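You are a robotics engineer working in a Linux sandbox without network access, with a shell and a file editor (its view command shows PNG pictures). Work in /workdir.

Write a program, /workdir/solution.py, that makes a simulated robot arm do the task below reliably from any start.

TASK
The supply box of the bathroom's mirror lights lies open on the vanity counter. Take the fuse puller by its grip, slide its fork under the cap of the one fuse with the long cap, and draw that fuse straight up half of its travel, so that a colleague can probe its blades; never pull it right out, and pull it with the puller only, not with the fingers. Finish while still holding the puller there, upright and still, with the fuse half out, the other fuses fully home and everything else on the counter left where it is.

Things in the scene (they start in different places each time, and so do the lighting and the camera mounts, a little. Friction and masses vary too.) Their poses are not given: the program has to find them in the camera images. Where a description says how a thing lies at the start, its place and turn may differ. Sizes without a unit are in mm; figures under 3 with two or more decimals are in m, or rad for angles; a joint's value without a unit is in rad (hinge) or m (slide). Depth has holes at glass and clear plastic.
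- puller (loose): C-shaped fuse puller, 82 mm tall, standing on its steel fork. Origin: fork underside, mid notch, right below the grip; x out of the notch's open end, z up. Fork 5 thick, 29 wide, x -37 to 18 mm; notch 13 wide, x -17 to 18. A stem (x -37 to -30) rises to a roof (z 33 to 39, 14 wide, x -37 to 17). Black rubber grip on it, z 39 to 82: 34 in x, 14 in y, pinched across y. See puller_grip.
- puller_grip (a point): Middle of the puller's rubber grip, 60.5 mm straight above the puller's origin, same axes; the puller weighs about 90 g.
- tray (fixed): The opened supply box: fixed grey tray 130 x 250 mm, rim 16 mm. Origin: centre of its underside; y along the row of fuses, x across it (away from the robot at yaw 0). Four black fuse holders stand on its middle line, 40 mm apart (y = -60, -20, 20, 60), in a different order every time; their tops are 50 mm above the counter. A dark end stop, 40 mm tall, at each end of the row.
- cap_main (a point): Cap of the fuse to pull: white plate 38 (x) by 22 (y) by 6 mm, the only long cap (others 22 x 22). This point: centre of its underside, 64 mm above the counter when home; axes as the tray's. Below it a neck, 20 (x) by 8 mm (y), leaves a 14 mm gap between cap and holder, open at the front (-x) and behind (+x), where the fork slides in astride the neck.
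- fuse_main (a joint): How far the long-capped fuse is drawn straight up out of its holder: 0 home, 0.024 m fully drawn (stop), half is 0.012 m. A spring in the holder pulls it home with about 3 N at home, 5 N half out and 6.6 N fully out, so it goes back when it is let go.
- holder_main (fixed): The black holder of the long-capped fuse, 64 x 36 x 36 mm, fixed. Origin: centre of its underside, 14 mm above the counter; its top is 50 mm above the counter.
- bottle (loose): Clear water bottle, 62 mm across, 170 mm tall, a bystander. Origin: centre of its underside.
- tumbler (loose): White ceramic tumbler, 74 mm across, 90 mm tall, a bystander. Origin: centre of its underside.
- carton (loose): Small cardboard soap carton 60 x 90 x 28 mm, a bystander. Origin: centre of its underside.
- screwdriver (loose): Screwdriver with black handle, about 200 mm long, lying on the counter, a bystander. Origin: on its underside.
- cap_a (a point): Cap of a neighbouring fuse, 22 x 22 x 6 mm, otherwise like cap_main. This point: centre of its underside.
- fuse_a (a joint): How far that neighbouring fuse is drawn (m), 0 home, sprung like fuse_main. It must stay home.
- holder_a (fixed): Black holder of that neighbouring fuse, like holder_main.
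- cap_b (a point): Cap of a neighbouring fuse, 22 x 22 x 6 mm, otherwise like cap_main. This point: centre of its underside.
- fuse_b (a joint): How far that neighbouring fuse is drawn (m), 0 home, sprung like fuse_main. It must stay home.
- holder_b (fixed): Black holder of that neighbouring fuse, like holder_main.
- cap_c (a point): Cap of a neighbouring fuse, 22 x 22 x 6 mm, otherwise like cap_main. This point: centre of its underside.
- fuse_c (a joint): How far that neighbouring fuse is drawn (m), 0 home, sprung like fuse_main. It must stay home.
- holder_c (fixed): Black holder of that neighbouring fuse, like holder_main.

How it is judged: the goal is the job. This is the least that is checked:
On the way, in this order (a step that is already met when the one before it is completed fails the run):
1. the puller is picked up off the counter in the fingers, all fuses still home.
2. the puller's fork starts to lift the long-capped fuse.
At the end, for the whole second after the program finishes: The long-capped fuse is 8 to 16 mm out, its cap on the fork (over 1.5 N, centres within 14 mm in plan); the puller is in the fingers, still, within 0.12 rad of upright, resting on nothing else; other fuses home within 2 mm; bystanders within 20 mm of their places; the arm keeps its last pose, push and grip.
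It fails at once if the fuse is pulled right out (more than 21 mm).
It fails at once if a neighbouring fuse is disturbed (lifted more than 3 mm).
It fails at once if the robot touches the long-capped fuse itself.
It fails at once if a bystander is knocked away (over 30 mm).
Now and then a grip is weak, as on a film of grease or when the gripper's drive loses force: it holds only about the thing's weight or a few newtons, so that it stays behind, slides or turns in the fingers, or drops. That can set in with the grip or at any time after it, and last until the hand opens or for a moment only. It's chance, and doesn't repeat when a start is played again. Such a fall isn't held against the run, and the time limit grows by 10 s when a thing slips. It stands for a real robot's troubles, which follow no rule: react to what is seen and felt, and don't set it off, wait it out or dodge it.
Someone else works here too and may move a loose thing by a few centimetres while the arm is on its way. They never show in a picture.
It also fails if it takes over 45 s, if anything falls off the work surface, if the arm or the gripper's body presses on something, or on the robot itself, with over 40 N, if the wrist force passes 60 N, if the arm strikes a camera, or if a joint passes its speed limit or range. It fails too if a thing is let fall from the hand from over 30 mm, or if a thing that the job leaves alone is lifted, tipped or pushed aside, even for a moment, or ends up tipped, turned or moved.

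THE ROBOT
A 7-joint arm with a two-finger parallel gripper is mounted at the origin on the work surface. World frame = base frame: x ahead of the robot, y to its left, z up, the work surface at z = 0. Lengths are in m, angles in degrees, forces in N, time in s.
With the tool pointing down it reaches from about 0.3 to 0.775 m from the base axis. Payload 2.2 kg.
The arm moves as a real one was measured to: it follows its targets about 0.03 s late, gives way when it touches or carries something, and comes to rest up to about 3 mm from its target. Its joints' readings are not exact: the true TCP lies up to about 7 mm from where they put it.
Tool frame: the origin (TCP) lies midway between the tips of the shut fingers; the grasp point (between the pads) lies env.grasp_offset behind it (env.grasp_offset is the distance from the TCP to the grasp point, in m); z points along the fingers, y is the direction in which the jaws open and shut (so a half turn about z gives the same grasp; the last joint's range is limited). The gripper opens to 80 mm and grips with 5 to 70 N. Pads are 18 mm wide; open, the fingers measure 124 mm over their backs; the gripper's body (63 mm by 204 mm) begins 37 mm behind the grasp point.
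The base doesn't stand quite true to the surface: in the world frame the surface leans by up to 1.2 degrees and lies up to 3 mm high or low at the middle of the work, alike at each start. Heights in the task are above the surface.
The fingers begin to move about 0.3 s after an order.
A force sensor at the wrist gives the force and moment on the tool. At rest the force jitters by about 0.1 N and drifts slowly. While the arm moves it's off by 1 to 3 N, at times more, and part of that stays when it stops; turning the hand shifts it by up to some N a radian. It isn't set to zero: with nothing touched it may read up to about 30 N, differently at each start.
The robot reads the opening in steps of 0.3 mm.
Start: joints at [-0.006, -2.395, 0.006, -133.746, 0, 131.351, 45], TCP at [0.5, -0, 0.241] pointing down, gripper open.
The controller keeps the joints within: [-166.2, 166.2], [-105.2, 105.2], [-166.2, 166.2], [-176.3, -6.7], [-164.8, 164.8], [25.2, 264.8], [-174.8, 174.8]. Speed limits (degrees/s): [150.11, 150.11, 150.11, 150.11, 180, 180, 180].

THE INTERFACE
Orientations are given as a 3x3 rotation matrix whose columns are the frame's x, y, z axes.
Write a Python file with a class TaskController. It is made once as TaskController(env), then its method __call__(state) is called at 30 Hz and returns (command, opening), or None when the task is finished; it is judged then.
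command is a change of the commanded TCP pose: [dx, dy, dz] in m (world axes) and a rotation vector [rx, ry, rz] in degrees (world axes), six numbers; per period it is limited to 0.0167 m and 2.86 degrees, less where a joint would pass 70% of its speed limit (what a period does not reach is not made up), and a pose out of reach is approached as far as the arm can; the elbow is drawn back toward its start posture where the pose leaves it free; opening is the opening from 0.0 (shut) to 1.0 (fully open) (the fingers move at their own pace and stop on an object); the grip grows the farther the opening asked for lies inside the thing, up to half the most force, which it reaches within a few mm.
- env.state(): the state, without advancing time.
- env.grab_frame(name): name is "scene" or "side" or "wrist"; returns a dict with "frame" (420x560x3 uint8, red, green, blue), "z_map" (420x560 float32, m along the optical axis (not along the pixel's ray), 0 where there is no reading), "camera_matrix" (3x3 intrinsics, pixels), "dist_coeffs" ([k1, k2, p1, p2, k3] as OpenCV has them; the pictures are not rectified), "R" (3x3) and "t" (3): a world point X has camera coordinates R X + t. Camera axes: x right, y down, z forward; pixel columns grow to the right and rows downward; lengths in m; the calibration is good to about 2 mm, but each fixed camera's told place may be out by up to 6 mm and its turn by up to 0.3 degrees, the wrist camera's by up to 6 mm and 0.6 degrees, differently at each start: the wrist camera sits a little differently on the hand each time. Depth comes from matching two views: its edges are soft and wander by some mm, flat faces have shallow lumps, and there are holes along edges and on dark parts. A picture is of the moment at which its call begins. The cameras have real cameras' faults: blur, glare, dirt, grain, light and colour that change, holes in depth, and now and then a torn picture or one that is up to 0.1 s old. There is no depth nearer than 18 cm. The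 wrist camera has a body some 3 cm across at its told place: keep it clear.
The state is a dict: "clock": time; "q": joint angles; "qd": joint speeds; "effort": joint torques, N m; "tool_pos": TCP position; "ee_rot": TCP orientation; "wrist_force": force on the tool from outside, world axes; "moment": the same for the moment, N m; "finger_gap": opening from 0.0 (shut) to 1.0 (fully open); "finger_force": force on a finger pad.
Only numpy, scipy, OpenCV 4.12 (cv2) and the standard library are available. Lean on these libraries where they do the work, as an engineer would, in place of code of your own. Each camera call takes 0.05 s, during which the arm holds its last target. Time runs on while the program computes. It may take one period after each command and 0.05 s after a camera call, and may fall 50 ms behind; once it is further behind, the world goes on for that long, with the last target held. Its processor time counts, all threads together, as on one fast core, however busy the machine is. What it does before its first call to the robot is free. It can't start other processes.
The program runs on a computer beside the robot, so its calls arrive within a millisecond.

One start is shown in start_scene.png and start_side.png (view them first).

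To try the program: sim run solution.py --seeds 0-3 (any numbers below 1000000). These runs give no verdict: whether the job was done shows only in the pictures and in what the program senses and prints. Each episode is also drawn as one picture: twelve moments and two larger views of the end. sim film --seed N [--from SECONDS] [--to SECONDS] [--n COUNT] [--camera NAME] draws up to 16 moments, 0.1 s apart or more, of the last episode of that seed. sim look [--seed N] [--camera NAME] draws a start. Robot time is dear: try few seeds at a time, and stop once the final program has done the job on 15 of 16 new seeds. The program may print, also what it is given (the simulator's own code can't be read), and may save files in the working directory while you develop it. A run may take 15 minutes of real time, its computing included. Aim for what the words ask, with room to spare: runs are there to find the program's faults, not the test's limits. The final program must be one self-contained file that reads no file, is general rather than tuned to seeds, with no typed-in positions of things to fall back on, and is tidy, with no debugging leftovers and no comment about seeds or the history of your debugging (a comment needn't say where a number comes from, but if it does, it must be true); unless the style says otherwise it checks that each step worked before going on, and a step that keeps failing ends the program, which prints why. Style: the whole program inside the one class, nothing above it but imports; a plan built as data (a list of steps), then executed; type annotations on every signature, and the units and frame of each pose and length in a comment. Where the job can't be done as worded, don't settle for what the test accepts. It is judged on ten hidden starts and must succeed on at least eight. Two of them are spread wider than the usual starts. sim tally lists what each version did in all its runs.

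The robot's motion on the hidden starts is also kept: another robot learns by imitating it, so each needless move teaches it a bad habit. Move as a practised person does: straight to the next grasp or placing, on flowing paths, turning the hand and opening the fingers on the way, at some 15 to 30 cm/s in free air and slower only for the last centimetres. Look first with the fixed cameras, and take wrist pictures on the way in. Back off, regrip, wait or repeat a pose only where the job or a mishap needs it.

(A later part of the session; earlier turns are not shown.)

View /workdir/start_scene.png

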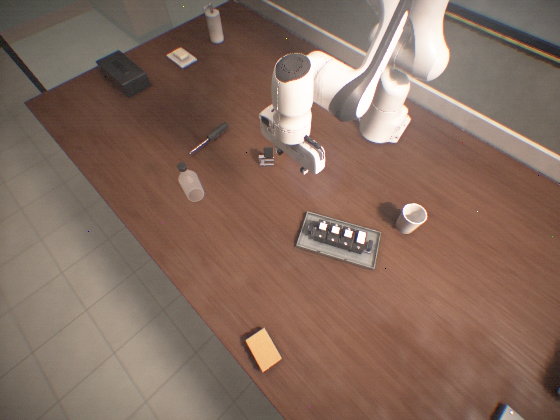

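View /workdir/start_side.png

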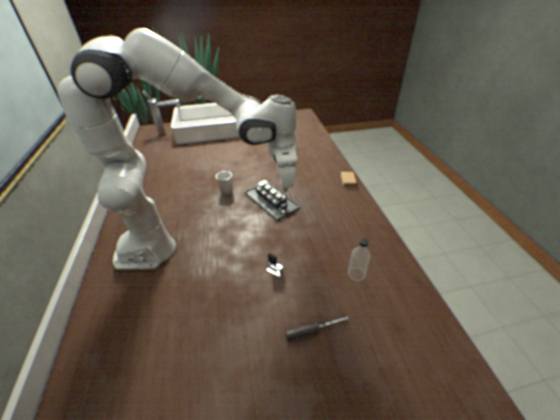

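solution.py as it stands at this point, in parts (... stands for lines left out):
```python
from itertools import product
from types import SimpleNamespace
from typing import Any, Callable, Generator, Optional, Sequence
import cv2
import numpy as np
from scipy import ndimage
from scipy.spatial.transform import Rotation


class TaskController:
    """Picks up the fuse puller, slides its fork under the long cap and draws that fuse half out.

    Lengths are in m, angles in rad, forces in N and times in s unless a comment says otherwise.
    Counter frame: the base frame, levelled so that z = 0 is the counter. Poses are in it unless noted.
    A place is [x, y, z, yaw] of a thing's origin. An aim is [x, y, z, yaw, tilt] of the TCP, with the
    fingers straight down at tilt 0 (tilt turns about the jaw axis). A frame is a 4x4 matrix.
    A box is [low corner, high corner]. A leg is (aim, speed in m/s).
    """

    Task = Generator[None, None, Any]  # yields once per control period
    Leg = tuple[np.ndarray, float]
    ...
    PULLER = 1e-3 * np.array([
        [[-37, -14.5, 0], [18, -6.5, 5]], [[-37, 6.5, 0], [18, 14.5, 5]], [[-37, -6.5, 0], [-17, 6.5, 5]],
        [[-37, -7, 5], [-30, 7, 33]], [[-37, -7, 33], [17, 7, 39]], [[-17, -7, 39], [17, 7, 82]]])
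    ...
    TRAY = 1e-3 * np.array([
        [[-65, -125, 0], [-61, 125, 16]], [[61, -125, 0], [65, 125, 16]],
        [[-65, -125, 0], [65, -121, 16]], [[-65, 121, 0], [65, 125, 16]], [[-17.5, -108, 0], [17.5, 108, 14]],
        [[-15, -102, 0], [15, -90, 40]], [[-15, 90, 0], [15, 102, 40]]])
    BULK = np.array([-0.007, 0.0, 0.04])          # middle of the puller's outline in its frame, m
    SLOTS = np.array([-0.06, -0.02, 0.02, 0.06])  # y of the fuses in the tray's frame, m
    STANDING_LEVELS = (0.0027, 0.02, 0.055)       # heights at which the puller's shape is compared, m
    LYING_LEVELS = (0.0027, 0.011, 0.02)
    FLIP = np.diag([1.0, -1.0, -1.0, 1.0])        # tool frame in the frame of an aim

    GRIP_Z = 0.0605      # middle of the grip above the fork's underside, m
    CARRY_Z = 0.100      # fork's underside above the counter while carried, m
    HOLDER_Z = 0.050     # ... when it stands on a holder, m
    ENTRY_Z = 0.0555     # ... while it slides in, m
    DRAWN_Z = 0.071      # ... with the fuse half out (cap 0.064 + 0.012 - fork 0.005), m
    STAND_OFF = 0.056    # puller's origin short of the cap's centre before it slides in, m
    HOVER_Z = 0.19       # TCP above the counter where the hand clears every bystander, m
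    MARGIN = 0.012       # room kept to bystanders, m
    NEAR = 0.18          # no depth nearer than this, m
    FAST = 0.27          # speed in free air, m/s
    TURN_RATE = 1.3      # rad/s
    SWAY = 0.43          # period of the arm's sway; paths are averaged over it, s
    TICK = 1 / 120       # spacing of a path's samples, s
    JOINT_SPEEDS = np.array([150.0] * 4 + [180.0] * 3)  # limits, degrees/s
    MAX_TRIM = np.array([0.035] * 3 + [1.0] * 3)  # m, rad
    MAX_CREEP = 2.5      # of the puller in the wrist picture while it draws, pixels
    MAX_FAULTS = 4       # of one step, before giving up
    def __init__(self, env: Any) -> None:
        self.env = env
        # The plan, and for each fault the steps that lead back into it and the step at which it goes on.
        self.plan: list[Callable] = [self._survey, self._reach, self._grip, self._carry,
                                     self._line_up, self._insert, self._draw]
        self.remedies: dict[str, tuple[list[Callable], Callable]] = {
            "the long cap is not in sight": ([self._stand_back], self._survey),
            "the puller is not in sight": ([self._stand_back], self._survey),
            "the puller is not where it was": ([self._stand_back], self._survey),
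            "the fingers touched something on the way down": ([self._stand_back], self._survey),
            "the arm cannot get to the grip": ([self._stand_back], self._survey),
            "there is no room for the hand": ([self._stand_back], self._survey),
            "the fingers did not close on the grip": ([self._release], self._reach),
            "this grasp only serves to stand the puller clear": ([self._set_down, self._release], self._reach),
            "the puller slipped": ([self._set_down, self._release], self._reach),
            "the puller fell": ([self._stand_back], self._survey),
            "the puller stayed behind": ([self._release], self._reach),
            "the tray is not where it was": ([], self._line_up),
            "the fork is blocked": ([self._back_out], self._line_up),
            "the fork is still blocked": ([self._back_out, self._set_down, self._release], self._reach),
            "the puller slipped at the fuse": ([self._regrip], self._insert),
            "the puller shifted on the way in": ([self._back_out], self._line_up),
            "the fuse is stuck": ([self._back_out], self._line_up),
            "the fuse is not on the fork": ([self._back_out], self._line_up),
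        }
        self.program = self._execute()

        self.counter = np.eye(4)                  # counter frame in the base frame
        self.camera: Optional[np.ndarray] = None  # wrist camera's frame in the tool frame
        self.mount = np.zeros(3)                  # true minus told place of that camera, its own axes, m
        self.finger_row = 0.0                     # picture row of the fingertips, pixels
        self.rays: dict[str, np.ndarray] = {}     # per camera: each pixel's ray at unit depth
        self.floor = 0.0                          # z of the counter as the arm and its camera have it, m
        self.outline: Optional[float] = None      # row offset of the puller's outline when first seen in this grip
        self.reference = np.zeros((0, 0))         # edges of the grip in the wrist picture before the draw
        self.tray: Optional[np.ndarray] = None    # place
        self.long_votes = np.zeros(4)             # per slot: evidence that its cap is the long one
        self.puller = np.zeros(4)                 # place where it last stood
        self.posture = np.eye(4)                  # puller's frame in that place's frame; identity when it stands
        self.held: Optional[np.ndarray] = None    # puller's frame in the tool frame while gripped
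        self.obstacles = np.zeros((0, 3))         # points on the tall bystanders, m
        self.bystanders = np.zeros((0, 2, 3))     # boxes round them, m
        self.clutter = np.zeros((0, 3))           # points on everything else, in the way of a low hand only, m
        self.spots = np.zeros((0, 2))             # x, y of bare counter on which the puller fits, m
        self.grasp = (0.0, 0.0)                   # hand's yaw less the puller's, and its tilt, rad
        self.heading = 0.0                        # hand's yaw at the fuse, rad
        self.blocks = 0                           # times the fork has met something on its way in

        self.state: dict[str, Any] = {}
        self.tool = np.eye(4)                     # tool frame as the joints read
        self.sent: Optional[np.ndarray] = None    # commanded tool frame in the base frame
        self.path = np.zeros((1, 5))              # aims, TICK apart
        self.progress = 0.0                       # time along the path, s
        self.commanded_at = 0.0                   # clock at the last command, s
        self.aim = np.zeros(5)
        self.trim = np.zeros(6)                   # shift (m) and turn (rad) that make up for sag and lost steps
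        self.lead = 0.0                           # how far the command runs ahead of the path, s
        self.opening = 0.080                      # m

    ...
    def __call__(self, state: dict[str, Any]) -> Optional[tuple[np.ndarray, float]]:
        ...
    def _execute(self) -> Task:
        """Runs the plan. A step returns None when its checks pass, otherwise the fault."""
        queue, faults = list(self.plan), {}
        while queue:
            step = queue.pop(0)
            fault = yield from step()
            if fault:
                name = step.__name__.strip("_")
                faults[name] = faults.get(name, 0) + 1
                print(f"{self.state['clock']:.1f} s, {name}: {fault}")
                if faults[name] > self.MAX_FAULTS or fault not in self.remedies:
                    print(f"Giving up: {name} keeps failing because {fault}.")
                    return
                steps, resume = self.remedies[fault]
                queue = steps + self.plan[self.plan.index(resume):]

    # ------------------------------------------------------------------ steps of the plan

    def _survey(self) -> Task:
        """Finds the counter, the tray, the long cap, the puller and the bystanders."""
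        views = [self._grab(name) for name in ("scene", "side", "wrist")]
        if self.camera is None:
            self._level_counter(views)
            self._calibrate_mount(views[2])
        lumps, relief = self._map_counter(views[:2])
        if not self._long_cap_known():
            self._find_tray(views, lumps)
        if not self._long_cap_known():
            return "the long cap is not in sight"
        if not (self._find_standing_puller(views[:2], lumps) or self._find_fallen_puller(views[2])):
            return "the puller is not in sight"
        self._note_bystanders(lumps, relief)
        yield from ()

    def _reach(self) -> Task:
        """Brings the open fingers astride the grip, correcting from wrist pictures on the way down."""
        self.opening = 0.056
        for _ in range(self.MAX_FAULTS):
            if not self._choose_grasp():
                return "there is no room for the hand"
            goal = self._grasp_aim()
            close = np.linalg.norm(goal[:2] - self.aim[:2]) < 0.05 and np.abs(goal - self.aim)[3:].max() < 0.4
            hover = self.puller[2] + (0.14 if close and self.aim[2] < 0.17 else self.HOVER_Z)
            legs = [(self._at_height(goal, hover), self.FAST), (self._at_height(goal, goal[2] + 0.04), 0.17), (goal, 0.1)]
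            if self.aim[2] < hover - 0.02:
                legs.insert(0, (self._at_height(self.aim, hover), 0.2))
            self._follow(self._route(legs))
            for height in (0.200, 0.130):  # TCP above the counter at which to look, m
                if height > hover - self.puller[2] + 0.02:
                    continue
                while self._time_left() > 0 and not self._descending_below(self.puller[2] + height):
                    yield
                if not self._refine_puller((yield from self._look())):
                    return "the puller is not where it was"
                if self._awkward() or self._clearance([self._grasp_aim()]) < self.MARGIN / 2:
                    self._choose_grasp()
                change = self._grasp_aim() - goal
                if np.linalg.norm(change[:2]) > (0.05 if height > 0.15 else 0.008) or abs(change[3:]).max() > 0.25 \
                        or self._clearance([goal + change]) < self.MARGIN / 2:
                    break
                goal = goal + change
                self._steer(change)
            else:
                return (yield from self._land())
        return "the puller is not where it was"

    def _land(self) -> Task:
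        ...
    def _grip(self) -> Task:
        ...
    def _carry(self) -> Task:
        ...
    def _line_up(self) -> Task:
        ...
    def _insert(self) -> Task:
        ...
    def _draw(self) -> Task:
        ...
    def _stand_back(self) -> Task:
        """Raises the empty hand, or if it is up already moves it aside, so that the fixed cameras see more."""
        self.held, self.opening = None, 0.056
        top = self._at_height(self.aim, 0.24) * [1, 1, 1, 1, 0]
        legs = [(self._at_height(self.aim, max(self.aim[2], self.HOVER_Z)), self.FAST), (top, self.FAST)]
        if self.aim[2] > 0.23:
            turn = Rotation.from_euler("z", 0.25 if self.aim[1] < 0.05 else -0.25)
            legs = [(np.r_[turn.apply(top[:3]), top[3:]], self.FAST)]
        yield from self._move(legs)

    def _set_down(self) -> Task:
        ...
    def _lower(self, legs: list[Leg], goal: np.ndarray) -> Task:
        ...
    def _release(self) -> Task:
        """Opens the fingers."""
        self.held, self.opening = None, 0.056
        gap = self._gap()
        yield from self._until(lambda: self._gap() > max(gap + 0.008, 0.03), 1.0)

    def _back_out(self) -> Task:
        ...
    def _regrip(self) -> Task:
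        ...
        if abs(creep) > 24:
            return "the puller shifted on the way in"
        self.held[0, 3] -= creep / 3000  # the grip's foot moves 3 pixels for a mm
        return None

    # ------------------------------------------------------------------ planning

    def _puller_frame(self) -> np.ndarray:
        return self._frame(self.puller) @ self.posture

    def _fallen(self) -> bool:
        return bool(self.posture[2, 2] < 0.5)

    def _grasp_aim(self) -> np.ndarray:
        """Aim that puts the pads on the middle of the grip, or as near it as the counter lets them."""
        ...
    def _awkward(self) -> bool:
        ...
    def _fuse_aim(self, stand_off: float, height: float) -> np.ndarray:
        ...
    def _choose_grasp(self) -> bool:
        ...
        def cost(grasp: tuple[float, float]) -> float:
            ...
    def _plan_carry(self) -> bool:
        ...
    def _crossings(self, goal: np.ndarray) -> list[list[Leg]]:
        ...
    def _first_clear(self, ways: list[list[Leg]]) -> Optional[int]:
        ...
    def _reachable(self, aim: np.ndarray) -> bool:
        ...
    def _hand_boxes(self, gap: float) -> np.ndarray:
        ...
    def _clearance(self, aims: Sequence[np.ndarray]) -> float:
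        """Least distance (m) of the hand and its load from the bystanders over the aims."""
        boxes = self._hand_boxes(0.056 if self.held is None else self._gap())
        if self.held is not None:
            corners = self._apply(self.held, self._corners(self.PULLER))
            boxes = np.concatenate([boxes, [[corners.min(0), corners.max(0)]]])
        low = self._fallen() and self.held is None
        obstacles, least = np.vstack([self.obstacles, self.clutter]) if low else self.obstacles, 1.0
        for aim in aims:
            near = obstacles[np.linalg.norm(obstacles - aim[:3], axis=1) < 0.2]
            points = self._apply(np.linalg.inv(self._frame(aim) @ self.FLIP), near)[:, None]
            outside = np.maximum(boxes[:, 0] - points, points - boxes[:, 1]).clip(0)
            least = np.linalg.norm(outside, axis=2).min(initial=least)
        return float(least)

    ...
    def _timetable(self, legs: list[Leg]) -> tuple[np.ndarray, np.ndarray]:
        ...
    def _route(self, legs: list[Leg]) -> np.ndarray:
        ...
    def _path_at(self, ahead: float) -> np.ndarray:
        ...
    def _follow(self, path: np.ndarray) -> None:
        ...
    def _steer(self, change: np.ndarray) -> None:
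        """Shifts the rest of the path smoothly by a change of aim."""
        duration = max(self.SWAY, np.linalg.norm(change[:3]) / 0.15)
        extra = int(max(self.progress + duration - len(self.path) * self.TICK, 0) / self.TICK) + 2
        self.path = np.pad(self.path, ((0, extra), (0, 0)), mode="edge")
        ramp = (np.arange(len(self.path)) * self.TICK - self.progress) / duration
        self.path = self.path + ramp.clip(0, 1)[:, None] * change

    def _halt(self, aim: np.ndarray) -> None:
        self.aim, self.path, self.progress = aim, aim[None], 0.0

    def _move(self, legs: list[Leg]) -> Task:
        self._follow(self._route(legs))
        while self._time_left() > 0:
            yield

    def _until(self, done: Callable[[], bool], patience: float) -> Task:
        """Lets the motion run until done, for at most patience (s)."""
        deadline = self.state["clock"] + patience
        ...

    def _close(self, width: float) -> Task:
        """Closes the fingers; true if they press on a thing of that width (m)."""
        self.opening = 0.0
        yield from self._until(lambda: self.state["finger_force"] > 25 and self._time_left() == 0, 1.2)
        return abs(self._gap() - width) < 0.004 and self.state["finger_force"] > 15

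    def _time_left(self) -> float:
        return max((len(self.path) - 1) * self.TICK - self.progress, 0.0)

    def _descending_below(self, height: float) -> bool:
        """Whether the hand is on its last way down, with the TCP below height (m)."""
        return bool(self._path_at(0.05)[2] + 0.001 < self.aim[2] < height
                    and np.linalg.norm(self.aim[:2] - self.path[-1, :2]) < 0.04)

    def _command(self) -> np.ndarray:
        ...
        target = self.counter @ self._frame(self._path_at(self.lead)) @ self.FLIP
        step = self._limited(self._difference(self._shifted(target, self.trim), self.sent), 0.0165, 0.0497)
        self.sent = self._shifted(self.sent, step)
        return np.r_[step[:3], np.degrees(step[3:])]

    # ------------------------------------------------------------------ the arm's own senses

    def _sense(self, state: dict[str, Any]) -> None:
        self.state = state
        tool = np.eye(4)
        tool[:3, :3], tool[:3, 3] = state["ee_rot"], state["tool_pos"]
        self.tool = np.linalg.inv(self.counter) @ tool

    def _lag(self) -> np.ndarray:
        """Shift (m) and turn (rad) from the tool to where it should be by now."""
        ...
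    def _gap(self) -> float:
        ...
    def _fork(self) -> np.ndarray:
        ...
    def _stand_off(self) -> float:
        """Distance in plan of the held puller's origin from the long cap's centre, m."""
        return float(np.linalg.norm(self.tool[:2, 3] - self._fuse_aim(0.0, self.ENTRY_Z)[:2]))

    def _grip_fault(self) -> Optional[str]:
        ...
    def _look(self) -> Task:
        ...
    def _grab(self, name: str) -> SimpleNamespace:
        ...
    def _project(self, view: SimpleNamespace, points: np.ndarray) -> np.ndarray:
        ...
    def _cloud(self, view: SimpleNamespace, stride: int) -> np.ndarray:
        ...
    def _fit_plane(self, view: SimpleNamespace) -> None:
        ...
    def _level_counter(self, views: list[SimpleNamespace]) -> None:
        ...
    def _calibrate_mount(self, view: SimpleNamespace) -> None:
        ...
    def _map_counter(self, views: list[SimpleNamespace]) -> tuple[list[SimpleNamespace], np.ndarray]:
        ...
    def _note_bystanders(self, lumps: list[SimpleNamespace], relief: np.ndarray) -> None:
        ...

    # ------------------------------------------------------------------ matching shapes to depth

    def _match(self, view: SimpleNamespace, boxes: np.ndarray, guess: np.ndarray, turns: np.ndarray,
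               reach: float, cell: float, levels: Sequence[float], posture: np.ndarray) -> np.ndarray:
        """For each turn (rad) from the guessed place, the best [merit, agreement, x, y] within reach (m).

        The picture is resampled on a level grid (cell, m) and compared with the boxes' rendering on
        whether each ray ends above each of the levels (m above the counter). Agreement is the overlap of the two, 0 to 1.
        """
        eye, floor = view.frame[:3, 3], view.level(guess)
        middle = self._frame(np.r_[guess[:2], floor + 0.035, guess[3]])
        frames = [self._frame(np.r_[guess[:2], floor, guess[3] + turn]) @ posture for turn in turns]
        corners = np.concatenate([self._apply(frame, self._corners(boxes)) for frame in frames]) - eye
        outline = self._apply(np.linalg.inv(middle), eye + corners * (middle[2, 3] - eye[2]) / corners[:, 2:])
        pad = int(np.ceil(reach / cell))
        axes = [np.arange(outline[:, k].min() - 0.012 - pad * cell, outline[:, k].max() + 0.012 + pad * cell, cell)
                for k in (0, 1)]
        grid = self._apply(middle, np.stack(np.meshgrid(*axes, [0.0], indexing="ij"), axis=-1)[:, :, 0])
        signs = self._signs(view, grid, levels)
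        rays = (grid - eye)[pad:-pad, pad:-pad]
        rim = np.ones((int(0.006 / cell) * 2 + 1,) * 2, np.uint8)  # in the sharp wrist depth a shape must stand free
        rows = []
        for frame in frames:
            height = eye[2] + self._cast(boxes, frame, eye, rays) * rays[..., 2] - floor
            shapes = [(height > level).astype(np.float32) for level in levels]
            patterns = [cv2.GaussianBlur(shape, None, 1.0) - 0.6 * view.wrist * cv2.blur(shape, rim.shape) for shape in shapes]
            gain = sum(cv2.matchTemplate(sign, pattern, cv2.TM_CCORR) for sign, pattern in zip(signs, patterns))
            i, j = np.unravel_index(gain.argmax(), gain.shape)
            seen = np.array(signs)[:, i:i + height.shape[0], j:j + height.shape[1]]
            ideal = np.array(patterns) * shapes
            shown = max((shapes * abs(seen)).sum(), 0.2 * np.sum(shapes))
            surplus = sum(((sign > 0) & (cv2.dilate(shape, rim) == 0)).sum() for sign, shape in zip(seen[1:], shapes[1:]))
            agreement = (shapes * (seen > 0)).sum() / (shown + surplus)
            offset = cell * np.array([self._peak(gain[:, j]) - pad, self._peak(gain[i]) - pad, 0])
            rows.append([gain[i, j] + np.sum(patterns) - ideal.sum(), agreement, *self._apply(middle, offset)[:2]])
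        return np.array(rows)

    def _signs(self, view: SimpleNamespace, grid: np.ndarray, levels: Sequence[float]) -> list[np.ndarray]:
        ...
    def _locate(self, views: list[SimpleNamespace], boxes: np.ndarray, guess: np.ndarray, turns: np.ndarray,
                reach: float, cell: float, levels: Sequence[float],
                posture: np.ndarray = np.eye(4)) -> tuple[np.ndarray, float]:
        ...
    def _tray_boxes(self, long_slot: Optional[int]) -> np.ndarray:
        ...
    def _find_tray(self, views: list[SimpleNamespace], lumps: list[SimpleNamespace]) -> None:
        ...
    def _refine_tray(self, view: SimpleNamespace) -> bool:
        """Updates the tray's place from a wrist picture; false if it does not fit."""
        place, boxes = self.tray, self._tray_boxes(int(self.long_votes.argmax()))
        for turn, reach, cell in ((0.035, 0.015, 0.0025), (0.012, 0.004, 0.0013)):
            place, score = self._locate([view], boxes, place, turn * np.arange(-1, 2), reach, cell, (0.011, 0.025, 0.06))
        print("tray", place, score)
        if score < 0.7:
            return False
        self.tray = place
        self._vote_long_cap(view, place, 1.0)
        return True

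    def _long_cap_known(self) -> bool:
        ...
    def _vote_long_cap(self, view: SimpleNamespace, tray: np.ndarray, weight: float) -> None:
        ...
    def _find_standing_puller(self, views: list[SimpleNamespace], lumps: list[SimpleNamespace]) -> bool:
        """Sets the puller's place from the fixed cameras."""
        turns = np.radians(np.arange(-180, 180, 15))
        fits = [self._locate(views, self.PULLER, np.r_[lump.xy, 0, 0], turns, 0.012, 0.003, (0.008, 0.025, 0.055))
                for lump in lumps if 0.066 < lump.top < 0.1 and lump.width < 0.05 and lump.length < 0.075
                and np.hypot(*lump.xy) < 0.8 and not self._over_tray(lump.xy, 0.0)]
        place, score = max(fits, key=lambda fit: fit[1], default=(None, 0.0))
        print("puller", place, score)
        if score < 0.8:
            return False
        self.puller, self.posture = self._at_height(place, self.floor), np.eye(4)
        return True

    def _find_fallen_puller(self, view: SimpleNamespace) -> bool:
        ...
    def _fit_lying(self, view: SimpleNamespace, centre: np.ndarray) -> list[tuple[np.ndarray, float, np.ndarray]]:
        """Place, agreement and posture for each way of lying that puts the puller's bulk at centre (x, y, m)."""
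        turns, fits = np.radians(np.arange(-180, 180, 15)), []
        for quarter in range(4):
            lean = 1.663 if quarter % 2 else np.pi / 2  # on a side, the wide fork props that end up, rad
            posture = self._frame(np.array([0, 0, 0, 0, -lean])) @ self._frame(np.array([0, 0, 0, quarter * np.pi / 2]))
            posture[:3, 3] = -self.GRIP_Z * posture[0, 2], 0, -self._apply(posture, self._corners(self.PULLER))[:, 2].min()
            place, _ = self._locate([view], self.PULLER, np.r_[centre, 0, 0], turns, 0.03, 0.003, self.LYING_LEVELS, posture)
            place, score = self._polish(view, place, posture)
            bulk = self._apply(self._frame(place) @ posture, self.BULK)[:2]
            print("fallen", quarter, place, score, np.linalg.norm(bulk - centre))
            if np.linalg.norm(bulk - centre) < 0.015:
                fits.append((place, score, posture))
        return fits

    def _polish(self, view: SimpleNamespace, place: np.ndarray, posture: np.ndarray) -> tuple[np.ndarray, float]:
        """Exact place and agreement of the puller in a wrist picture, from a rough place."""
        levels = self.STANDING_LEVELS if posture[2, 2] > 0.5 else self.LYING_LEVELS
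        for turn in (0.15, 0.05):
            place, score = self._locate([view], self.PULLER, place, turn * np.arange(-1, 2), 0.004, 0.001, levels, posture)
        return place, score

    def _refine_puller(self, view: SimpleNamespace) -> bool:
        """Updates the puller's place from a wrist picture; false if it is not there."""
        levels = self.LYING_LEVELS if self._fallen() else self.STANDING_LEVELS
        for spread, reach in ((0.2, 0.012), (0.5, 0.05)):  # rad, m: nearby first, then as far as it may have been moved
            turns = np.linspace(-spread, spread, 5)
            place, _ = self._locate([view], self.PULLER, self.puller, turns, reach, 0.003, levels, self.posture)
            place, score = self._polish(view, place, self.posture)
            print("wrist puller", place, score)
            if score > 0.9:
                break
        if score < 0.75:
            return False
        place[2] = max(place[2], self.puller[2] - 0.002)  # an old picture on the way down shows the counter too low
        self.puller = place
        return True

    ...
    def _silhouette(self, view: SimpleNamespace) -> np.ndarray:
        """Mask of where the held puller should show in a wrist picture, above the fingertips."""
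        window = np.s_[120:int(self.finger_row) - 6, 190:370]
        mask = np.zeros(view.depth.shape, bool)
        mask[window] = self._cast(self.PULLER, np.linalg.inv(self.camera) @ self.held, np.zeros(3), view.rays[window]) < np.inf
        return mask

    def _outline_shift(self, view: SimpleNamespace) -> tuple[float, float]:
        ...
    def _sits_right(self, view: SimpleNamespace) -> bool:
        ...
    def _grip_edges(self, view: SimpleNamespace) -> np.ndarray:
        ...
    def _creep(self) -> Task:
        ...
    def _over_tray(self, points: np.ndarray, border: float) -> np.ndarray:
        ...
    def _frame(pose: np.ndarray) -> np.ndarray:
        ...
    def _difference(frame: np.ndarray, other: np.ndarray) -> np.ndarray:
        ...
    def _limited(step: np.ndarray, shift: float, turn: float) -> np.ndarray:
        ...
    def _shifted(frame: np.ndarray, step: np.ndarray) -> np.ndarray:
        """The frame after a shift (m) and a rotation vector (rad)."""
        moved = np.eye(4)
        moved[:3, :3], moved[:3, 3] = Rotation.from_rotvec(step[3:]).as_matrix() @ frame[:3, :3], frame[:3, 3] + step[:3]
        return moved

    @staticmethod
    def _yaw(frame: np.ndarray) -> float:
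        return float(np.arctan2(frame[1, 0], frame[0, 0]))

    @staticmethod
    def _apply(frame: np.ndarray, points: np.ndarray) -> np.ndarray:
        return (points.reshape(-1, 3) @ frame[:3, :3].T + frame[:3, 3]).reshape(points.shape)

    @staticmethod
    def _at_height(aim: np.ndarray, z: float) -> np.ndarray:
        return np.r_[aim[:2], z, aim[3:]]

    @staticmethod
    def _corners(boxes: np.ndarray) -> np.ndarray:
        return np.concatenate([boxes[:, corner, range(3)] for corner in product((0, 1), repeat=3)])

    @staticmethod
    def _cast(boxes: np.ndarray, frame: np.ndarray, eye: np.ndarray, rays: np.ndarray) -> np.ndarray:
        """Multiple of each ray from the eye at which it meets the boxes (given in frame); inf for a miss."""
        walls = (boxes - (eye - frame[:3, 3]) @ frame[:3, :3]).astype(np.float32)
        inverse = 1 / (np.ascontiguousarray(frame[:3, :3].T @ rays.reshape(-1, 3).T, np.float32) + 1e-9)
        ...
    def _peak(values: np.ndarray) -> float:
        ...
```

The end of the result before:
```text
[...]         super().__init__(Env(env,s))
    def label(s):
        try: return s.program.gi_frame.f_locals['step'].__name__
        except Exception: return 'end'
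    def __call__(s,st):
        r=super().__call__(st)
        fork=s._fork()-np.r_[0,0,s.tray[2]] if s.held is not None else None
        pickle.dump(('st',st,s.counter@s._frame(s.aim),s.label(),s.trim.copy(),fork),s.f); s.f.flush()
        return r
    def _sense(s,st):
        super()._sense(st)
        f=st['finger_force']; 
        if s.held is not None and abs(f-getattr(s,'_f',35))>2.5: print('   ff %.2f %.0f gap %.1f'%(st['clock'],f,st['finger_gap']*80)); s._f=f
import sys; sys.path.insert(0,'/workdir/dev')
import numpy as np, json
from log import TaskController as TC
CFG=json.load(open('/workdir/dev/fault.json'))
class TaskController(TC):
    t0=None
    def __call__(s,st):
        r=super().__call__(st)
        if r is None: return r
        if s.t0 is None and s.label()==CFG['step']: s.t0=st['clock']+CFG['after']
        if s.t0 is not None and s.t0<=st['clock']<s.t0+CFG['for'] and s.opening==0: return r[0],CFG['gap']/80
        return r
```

```bash
cd /workdir && grep -i -o "upset.*" dev/runs.txt | sed -E 's/[0-9.]+/N/g' | sort | uniq -c | sort -rn | head; tail -30 dev/runs.txt; awk 'length>120{print FILENAME": "FNR": "length}' solution.py
```

```bash
cd /workdir && sim tally
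```

```text
      7 upsets: ['puller was moved N mm at N s']
    fallen 1 [ 0.4823 -0.0701  0.0042  1.0281] 0.5046 0.0094
    fallen 2 [ 0.5234 -0.0562  0.0043 -2.7372] 0.9815 0.0073
    fallen 3 [ 0.4796 -0.0695  0.0042  0.5155] 0.4740 0.0126
    5.3 s, reach: there is no room for the hand
    puller None 0.0
    fallen 0 [ 0.5226 -0.0525  0.0039 -2.651 ] 0.8024 0.0104
    fallen 1 [ 0.5199 -0.0593  0.0039 -2.2773] 0.5126 0.0020
    fallen 2 [ 0.5242 -0.0552  0.0039 -2.7148] 0.9701 0.0097
    fallen 3 [ 0.4766 -0.0859  0.0039 -0.1188] 0.5337 0.0101
    6.7 s, reach: there is no room for the hand
    puller None 0.0
    fallen 0 [ 0.5218 -0.0484  0.0035 -2.5903] 0.7131 0.0080
    fallen 1 [ 0.5218 -0.0576  0.0034 -2.2184] 0.5883 0.0030
    fallen 2 [ 0.5244 -0.0536  0.0035 -2.6944] 0.9376 0.0046
    fallen 3 [ 0.5238 -0.0616  0.0034 -2.9983] 0.7388 0.0043
    8.2 s, reach: there is no room for the hand
    puller None 0.0
    fallen 0 [ 0.523  -0.0533  0.0039 -2.6749] 0.7997 0.0074
    fallen 1 [ 0.5214 -0.0595  0.0039 -2.2994] 0.4991 0.0021
    fallen 2 [ 0.524  -0.0549  0.0039 -2.711 ] 0.9705 0.0071
    fallen 3 [ 0.4771 -0.0868  0.0039 -0.0934] 0.5326 0.0131
    9.6 s, reach: there is no room for the hand
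    puller None 0.0
    fallen 0 [ 0.5222 -0.0488  0.0034 -2.6064] 0.7042 0.0102
    fallen 1 [ 0.5219 -0.0566  0.0034 -2.2215] 0.5851 0.0010
    fallen 2 [ 0.5244 -0.0538  0.0034 -2.7069] 0.9340 0.0074
    fallen 3 [ 0.5237 -0.0629  0.0034 -3.0129] 0.7322 0.0031
    11.1 s, reach: there is no room for the hand
    Giving up: reach keeps failing because there is no room for the hand.
6 run
solution.py: 171: 122
solution.py: 722: 122
solution.py: 740: 127
solution.py: 746: 122
solution.py: 809: 121
solution.py: 866: 123
solution.py: 867: 125
solution.py: 879: 123
solution.py: 904: 127
solution.py: 975: 121
```

```text
version 1, dev/grab.py: 8 runs, on seeds 0-7; peak wrist force 0 N, highest fall 0 mm, largest shift of a thing to be left alone 0 mm
version 2, dev/grab.py: 24 runs, on seeds 8-31; peak wrist force 0 N, highest fall 0 mm, largest shift of a thing to be left alone 0 mm
version 3, dev/tm.py: 1 runs, on seeds 0; peak wrist force 0 N, highest fall 0 mm, largest shift of a thing to be left alone 0 mm
version 4, dev/c1.py: 4 runs, on seeds 0-3; peak wrist force 4 N, highest fall 0 mm, largest shift of a thing to be left alone 0 mm
version 5, dev/log.py: 12 runs, on seeds 0-7; peak wrist force 8 N, highest fall 2 mm, largest shift of a thing to be left alone 0 mm
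version 6, dev/log.py: 12 runs, on seeds 4-15; peak wrist force 7 N, highest fall 0 mm, largest shift of a thing to be left alone 0 mm
version 7, dev/drop.py: 18 runs, on seeds 4-10; peak wrist force 10 N, highest fall 83 mm, largest shift of a thing to be left alone 2 mm
The program as it stands hasn't run.
```

```bash
cd /workdir && cp solution.py dev/sol_pre_tidy.py && cat > dev/e20.py <<'EOF'
exec(open('/workdir/dev/ed.py').read())
import re
s=re.sub(r' +print\("(tray|puller|wrist puller|fallen|outline|creep|edge)".*\n','',s)
rep('''        if score < 0.8:
            return False
        self.puller, self.posture = self._at_height''','''        if score < 0.72:
            return False
        self.puller, self.posture = self._at_height''')
rep("if score < 0.75:","if score < 0.8:")
rep("LYING_LEVELS = (0.0027, 0.011, 0.02)\n","LYING_LEVELS = (0.0027, 0.011, 0.02)          # ... when it has fallen over, m\n")
rep("    MARGIN = 0.012 ","    ASTRIDE = 0.056      # opening with which the fingers come to the grip, m\n    MARGIN = 0.012 ")
s=s.replace("self.opening = 0.056","self.opening = self.ASTRIDE").replace("None, 0.056","None, self.ASTRIDE").replace("_hand_boxes(0.056 if","_hand_boxes(self.ASTRIDE if")
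rep("self.aim = np.zeros(5)\n","self.aim = np.zeros(5)                    # where the path has got to\n")
rep("self.opening = 0.080                      # m","self.opening = 0.080                      # asked of the fingers, m")
rep('''            legs = [(self._at_height(goal, hover), self.FAST), (self._at_height(goal, goal[2] + 0.04), 0.17), (goal, 0.1)]
''','''            legs = [(self._at_height(goal, hover), self.FAST), (self._at_height(goal, goal[2] + 0.04), 0.17),
                    (goal, 0.1)]
''')
rep('''        The picture is resampled on a level grid (cell, m) and compared with the boxes' rendering on
        whether each ray ends above each of the levels (m above the counter). Agreement is the overlap of the two, 0 to 1.
''','''        The picture is resampled on a level grid (cell, m) and compared with the boxes' rendering on whether
        each ray ends above each of the levels (m above the counter). Agreement is the overlap of the two, 0 to 1.
''')
rep('''            patterns = [cv2.GaussianBlur(shape, None, 1.0) - 0.6 * view.wrist * cv2.blur(shape, rim.shape) for shape in shapes]
''','''            patterns = [cv2.GaussianBlur(shape, None, 1.0) - 0.6 * view.wrist * cv2.blur(shape, rim.shape)
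                        for shape in shapes]
''')
rep('''            surplus = sum(((sign > 0) & (cv2.dilate(shape, rim) == 0)).sum() for sign, shape in zip(seen[1:], shapes[1:]))
''','''            surplus = sum((sign[cv2.dilate(shape, rim) == 0] > 0).sum() for sign, shape in zip(seen[1:], shapes[1:]))
''')
rep('''        for turn, reach, cell in ((0.035, 0.015, 0.0025), (0.012, 0.004, 0.0013)):
            place, score = self._locate([view], boxes, place, turn * np.arange(-1, 2), reach, cell, (0.011, 0.025, 0.06))
''','''        for turn, reach, cell in ((0.035, 0.015, 0.0025), (0.012, 0.004, 0.0013)):  # rad, m, m: coarse, then fine
            turns = turn * np.arange(-1, 2)
            place, score = self._locate([view], boxes, place, turns, reach, cell, (0.011, 0.025, 0.06))
''')
cut('''            posture = self._frame(np.array([0, 0, 0, 0, -lean]))''','''            place, score = self._polish(view, place, posture)
            bulk''','''            posture = self._frame(np.r_[0, 0, 0, 0, -lean]) @ self._frame(np.r_[0, 0, 0, quarter * np.pi / 2])
            lowest = self._apply(posture, self._corners(self.PULLER))[:, 2].min()
            posture[:3, 3] = -self.GRIP_Z * posture[0, 2], 0, -lowest
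            guess = np.r_[centre, 0, 0]
            place, _ = self._locate([view], self.PULLER, guess, turns, 0.03, 0.003, self.LYING_LEVELS, posture)
''')
rep('''        for turn in (0.15, 0.05):
            place, score = self._locate([view], self.PULLER, place, turn * np.arange(-1, 2), 0.004, 0.001, levels, posture)
''','''        for turn in (0.15, 0.05):  # rad
            turns = turn * np.arange(-1, 2)
            place, score = self._locate([view], self.PULLER, place, turns, 0.004, 0.001, levels, posture)
''')
rep('''        mask[window] = self._cast(self.PULLER, np.linalg.inv(self.camera) @ self.held, np.zeros(3), view.rays[window]) < np.inf
''','''        puller = np.linalg.inv(self.camera) @ self.held
        mask[window] = self._cast(self.PULLER, puller, np.zeros(3), view.rays[window]) < np.inf
''')
rep('''        moved[:3, :3], moved[:3, 3] = Rotation.from_rotvec(step[3:]).as_matrix() @ frame[:3, :3], frame[:3, 3] + step[:3]
''','''        moved[:3, :3] = Rotation.from_rotvec(step[3:]).as_matrix() @ frame[:3, :3]
        moved[:3, 3] = frame[:3, 3] + step[:3]
''')
# the survey makes no move, so it is a plain step
rep('''        self._note_bystanders(lumps, relief)
        yield from ()
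''','''        self._note_bystanders(lumps, relief)
        return None
''')
rep("def _survey(self) -> Task:","def _survey(self) -> Optional[str]:")
rep('''            fault = yield from step()
''','''            fault = step()
            if isinstance(fault, Generator):  # a step that takes time
                fault = yield from fault
''')
rep('''    def _puller_frame(self) -> np.ndarray:
''','''    def _puller_frame(self) -> np.ndarray:
        """Frame of the puller where it rests on the counter."""
''')
rep('''    def _halt(self, aim: np.ndarray) -> None:
''','''    def _halt(self, aim: np.ndarray) -> None:
        """Drops the path and stays at the aim."""
''')
rep('''    def _move(self, legs: list[Leg]) -> Task:
''','''    def _move(self, legs: list[Leg]) -> Task:
        """Follows the legs to their end."""
''')
rep('''    def _time_left(self) -> float:
''','''    def _time_left(self) -> float:
        """Time to the end of the path, s."""
''')
rep('''    def _sense(self, state: dict[str, Any]) -> None:
''','''    def _sense(self, state: dict[str, Any]) -> None:
        """Takes in a state (base frame) and puts the tool's frame into the counter frame."""
''')
rep('''    def _yaw(frame: np.ndarray) -> float:
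''','''    def _yaw(frame: np.ndarray) -> float:
        """Heading of a frame's x axis, rad."""
''')
rep('''    def _apply(frame: np.ndarray, points: np.ndarray) -> np.ndarray:
''','''    def _apply(frame: np.ndarray, points: np.ndarray) -> np.ndarray:
        """Points (m) given in a frame, expressed in that frame's parent."""
''')
rep('''    def _at_height(aim: np.ndarray, z: float) -> np.ndarray:
''','''    def _at_height(aim: np.ndarray, z: float) -> np.ndarray:
        """The aim or place with another z (m)."""
''')
rep('''    def _corners(boxes: np.ndarray) -> np.ndarray:
''','''    def _corners(boxes: np.ndarray) -> np.ndarray:
        """All corners (m) of the boxes, in their own frame."""
''')
rep('''        """Distance in plan of the held puller's origin from''','''        """Distance in plan of the held puller's origin from''')
rep('''    Counter frame: the base frame, levelled so that z = 0 is the counter. Poses are in it unless noted.
''','''    Counter frame: the base frame, levelled so that z = 0 is the counter. Poses are in it unless noted.
''')
save()
EOF
python3 dev/e20.py && awk 'length>120{print FNR": "length}' solution.py; grep -n "print(" solution.py; python3 -m pyflakes solution.py 2>&1 | head; python3 - <<'EOF'
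import ast
t=ast.parse(open('/workdir/solution.py').read())
for n in ast.walk(t):
    if isinstance(n,ast.FunctionDef):
        if n.returns is None or any(a.annotation is None and a.arg!='self' for a in n.args.args): print('unannotated',n.name)
src=open('/workdir/solution.py').read()
import re
for n in ast.walk(t):
    if isinstance(n,ast.FunctionDef) and len(re.findall(r'\b'+n.name+r'\b',src))<2: print('unused',n.name)
for a in set(re.findall(r'self\.([a-zA-Z_]+)',src))|set(re.findall(r'^    ([A-Z_]+) =',src,re.M)):
    if len(re.findall(r'\b'+a+r'\b',src))<2: print('once',a)
EOF
grep -n "_survey" dev/*.py | grep -v sol_ | head
```

```text
140:                print(f"{self.state['clock']:.1f} s, {name}: {fault}")
142:                    print(f"Giving up: {name} keeps failing because {fault}.")
292:        print(f"Done: the fuse rose {1000 * lift:.1f} mm from first contact and pulls with {np.mean(pulls):.1f} N.")
unused __init__
unused __call__
dev/e20.py:64:rep("def _survey(self) -> Task:","def _survey(self) -> Optional[str]:")
dev/off.py:12:    try: next(s._survey())
dev/t7.py:11:    elif r[2]=='_survey':
dev/v7.py:5:    I=[r for r in load(tag) if r[0]=='img' and r[1]=='wrist' and r[2] not in('_survey','_reach')][:8]
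```

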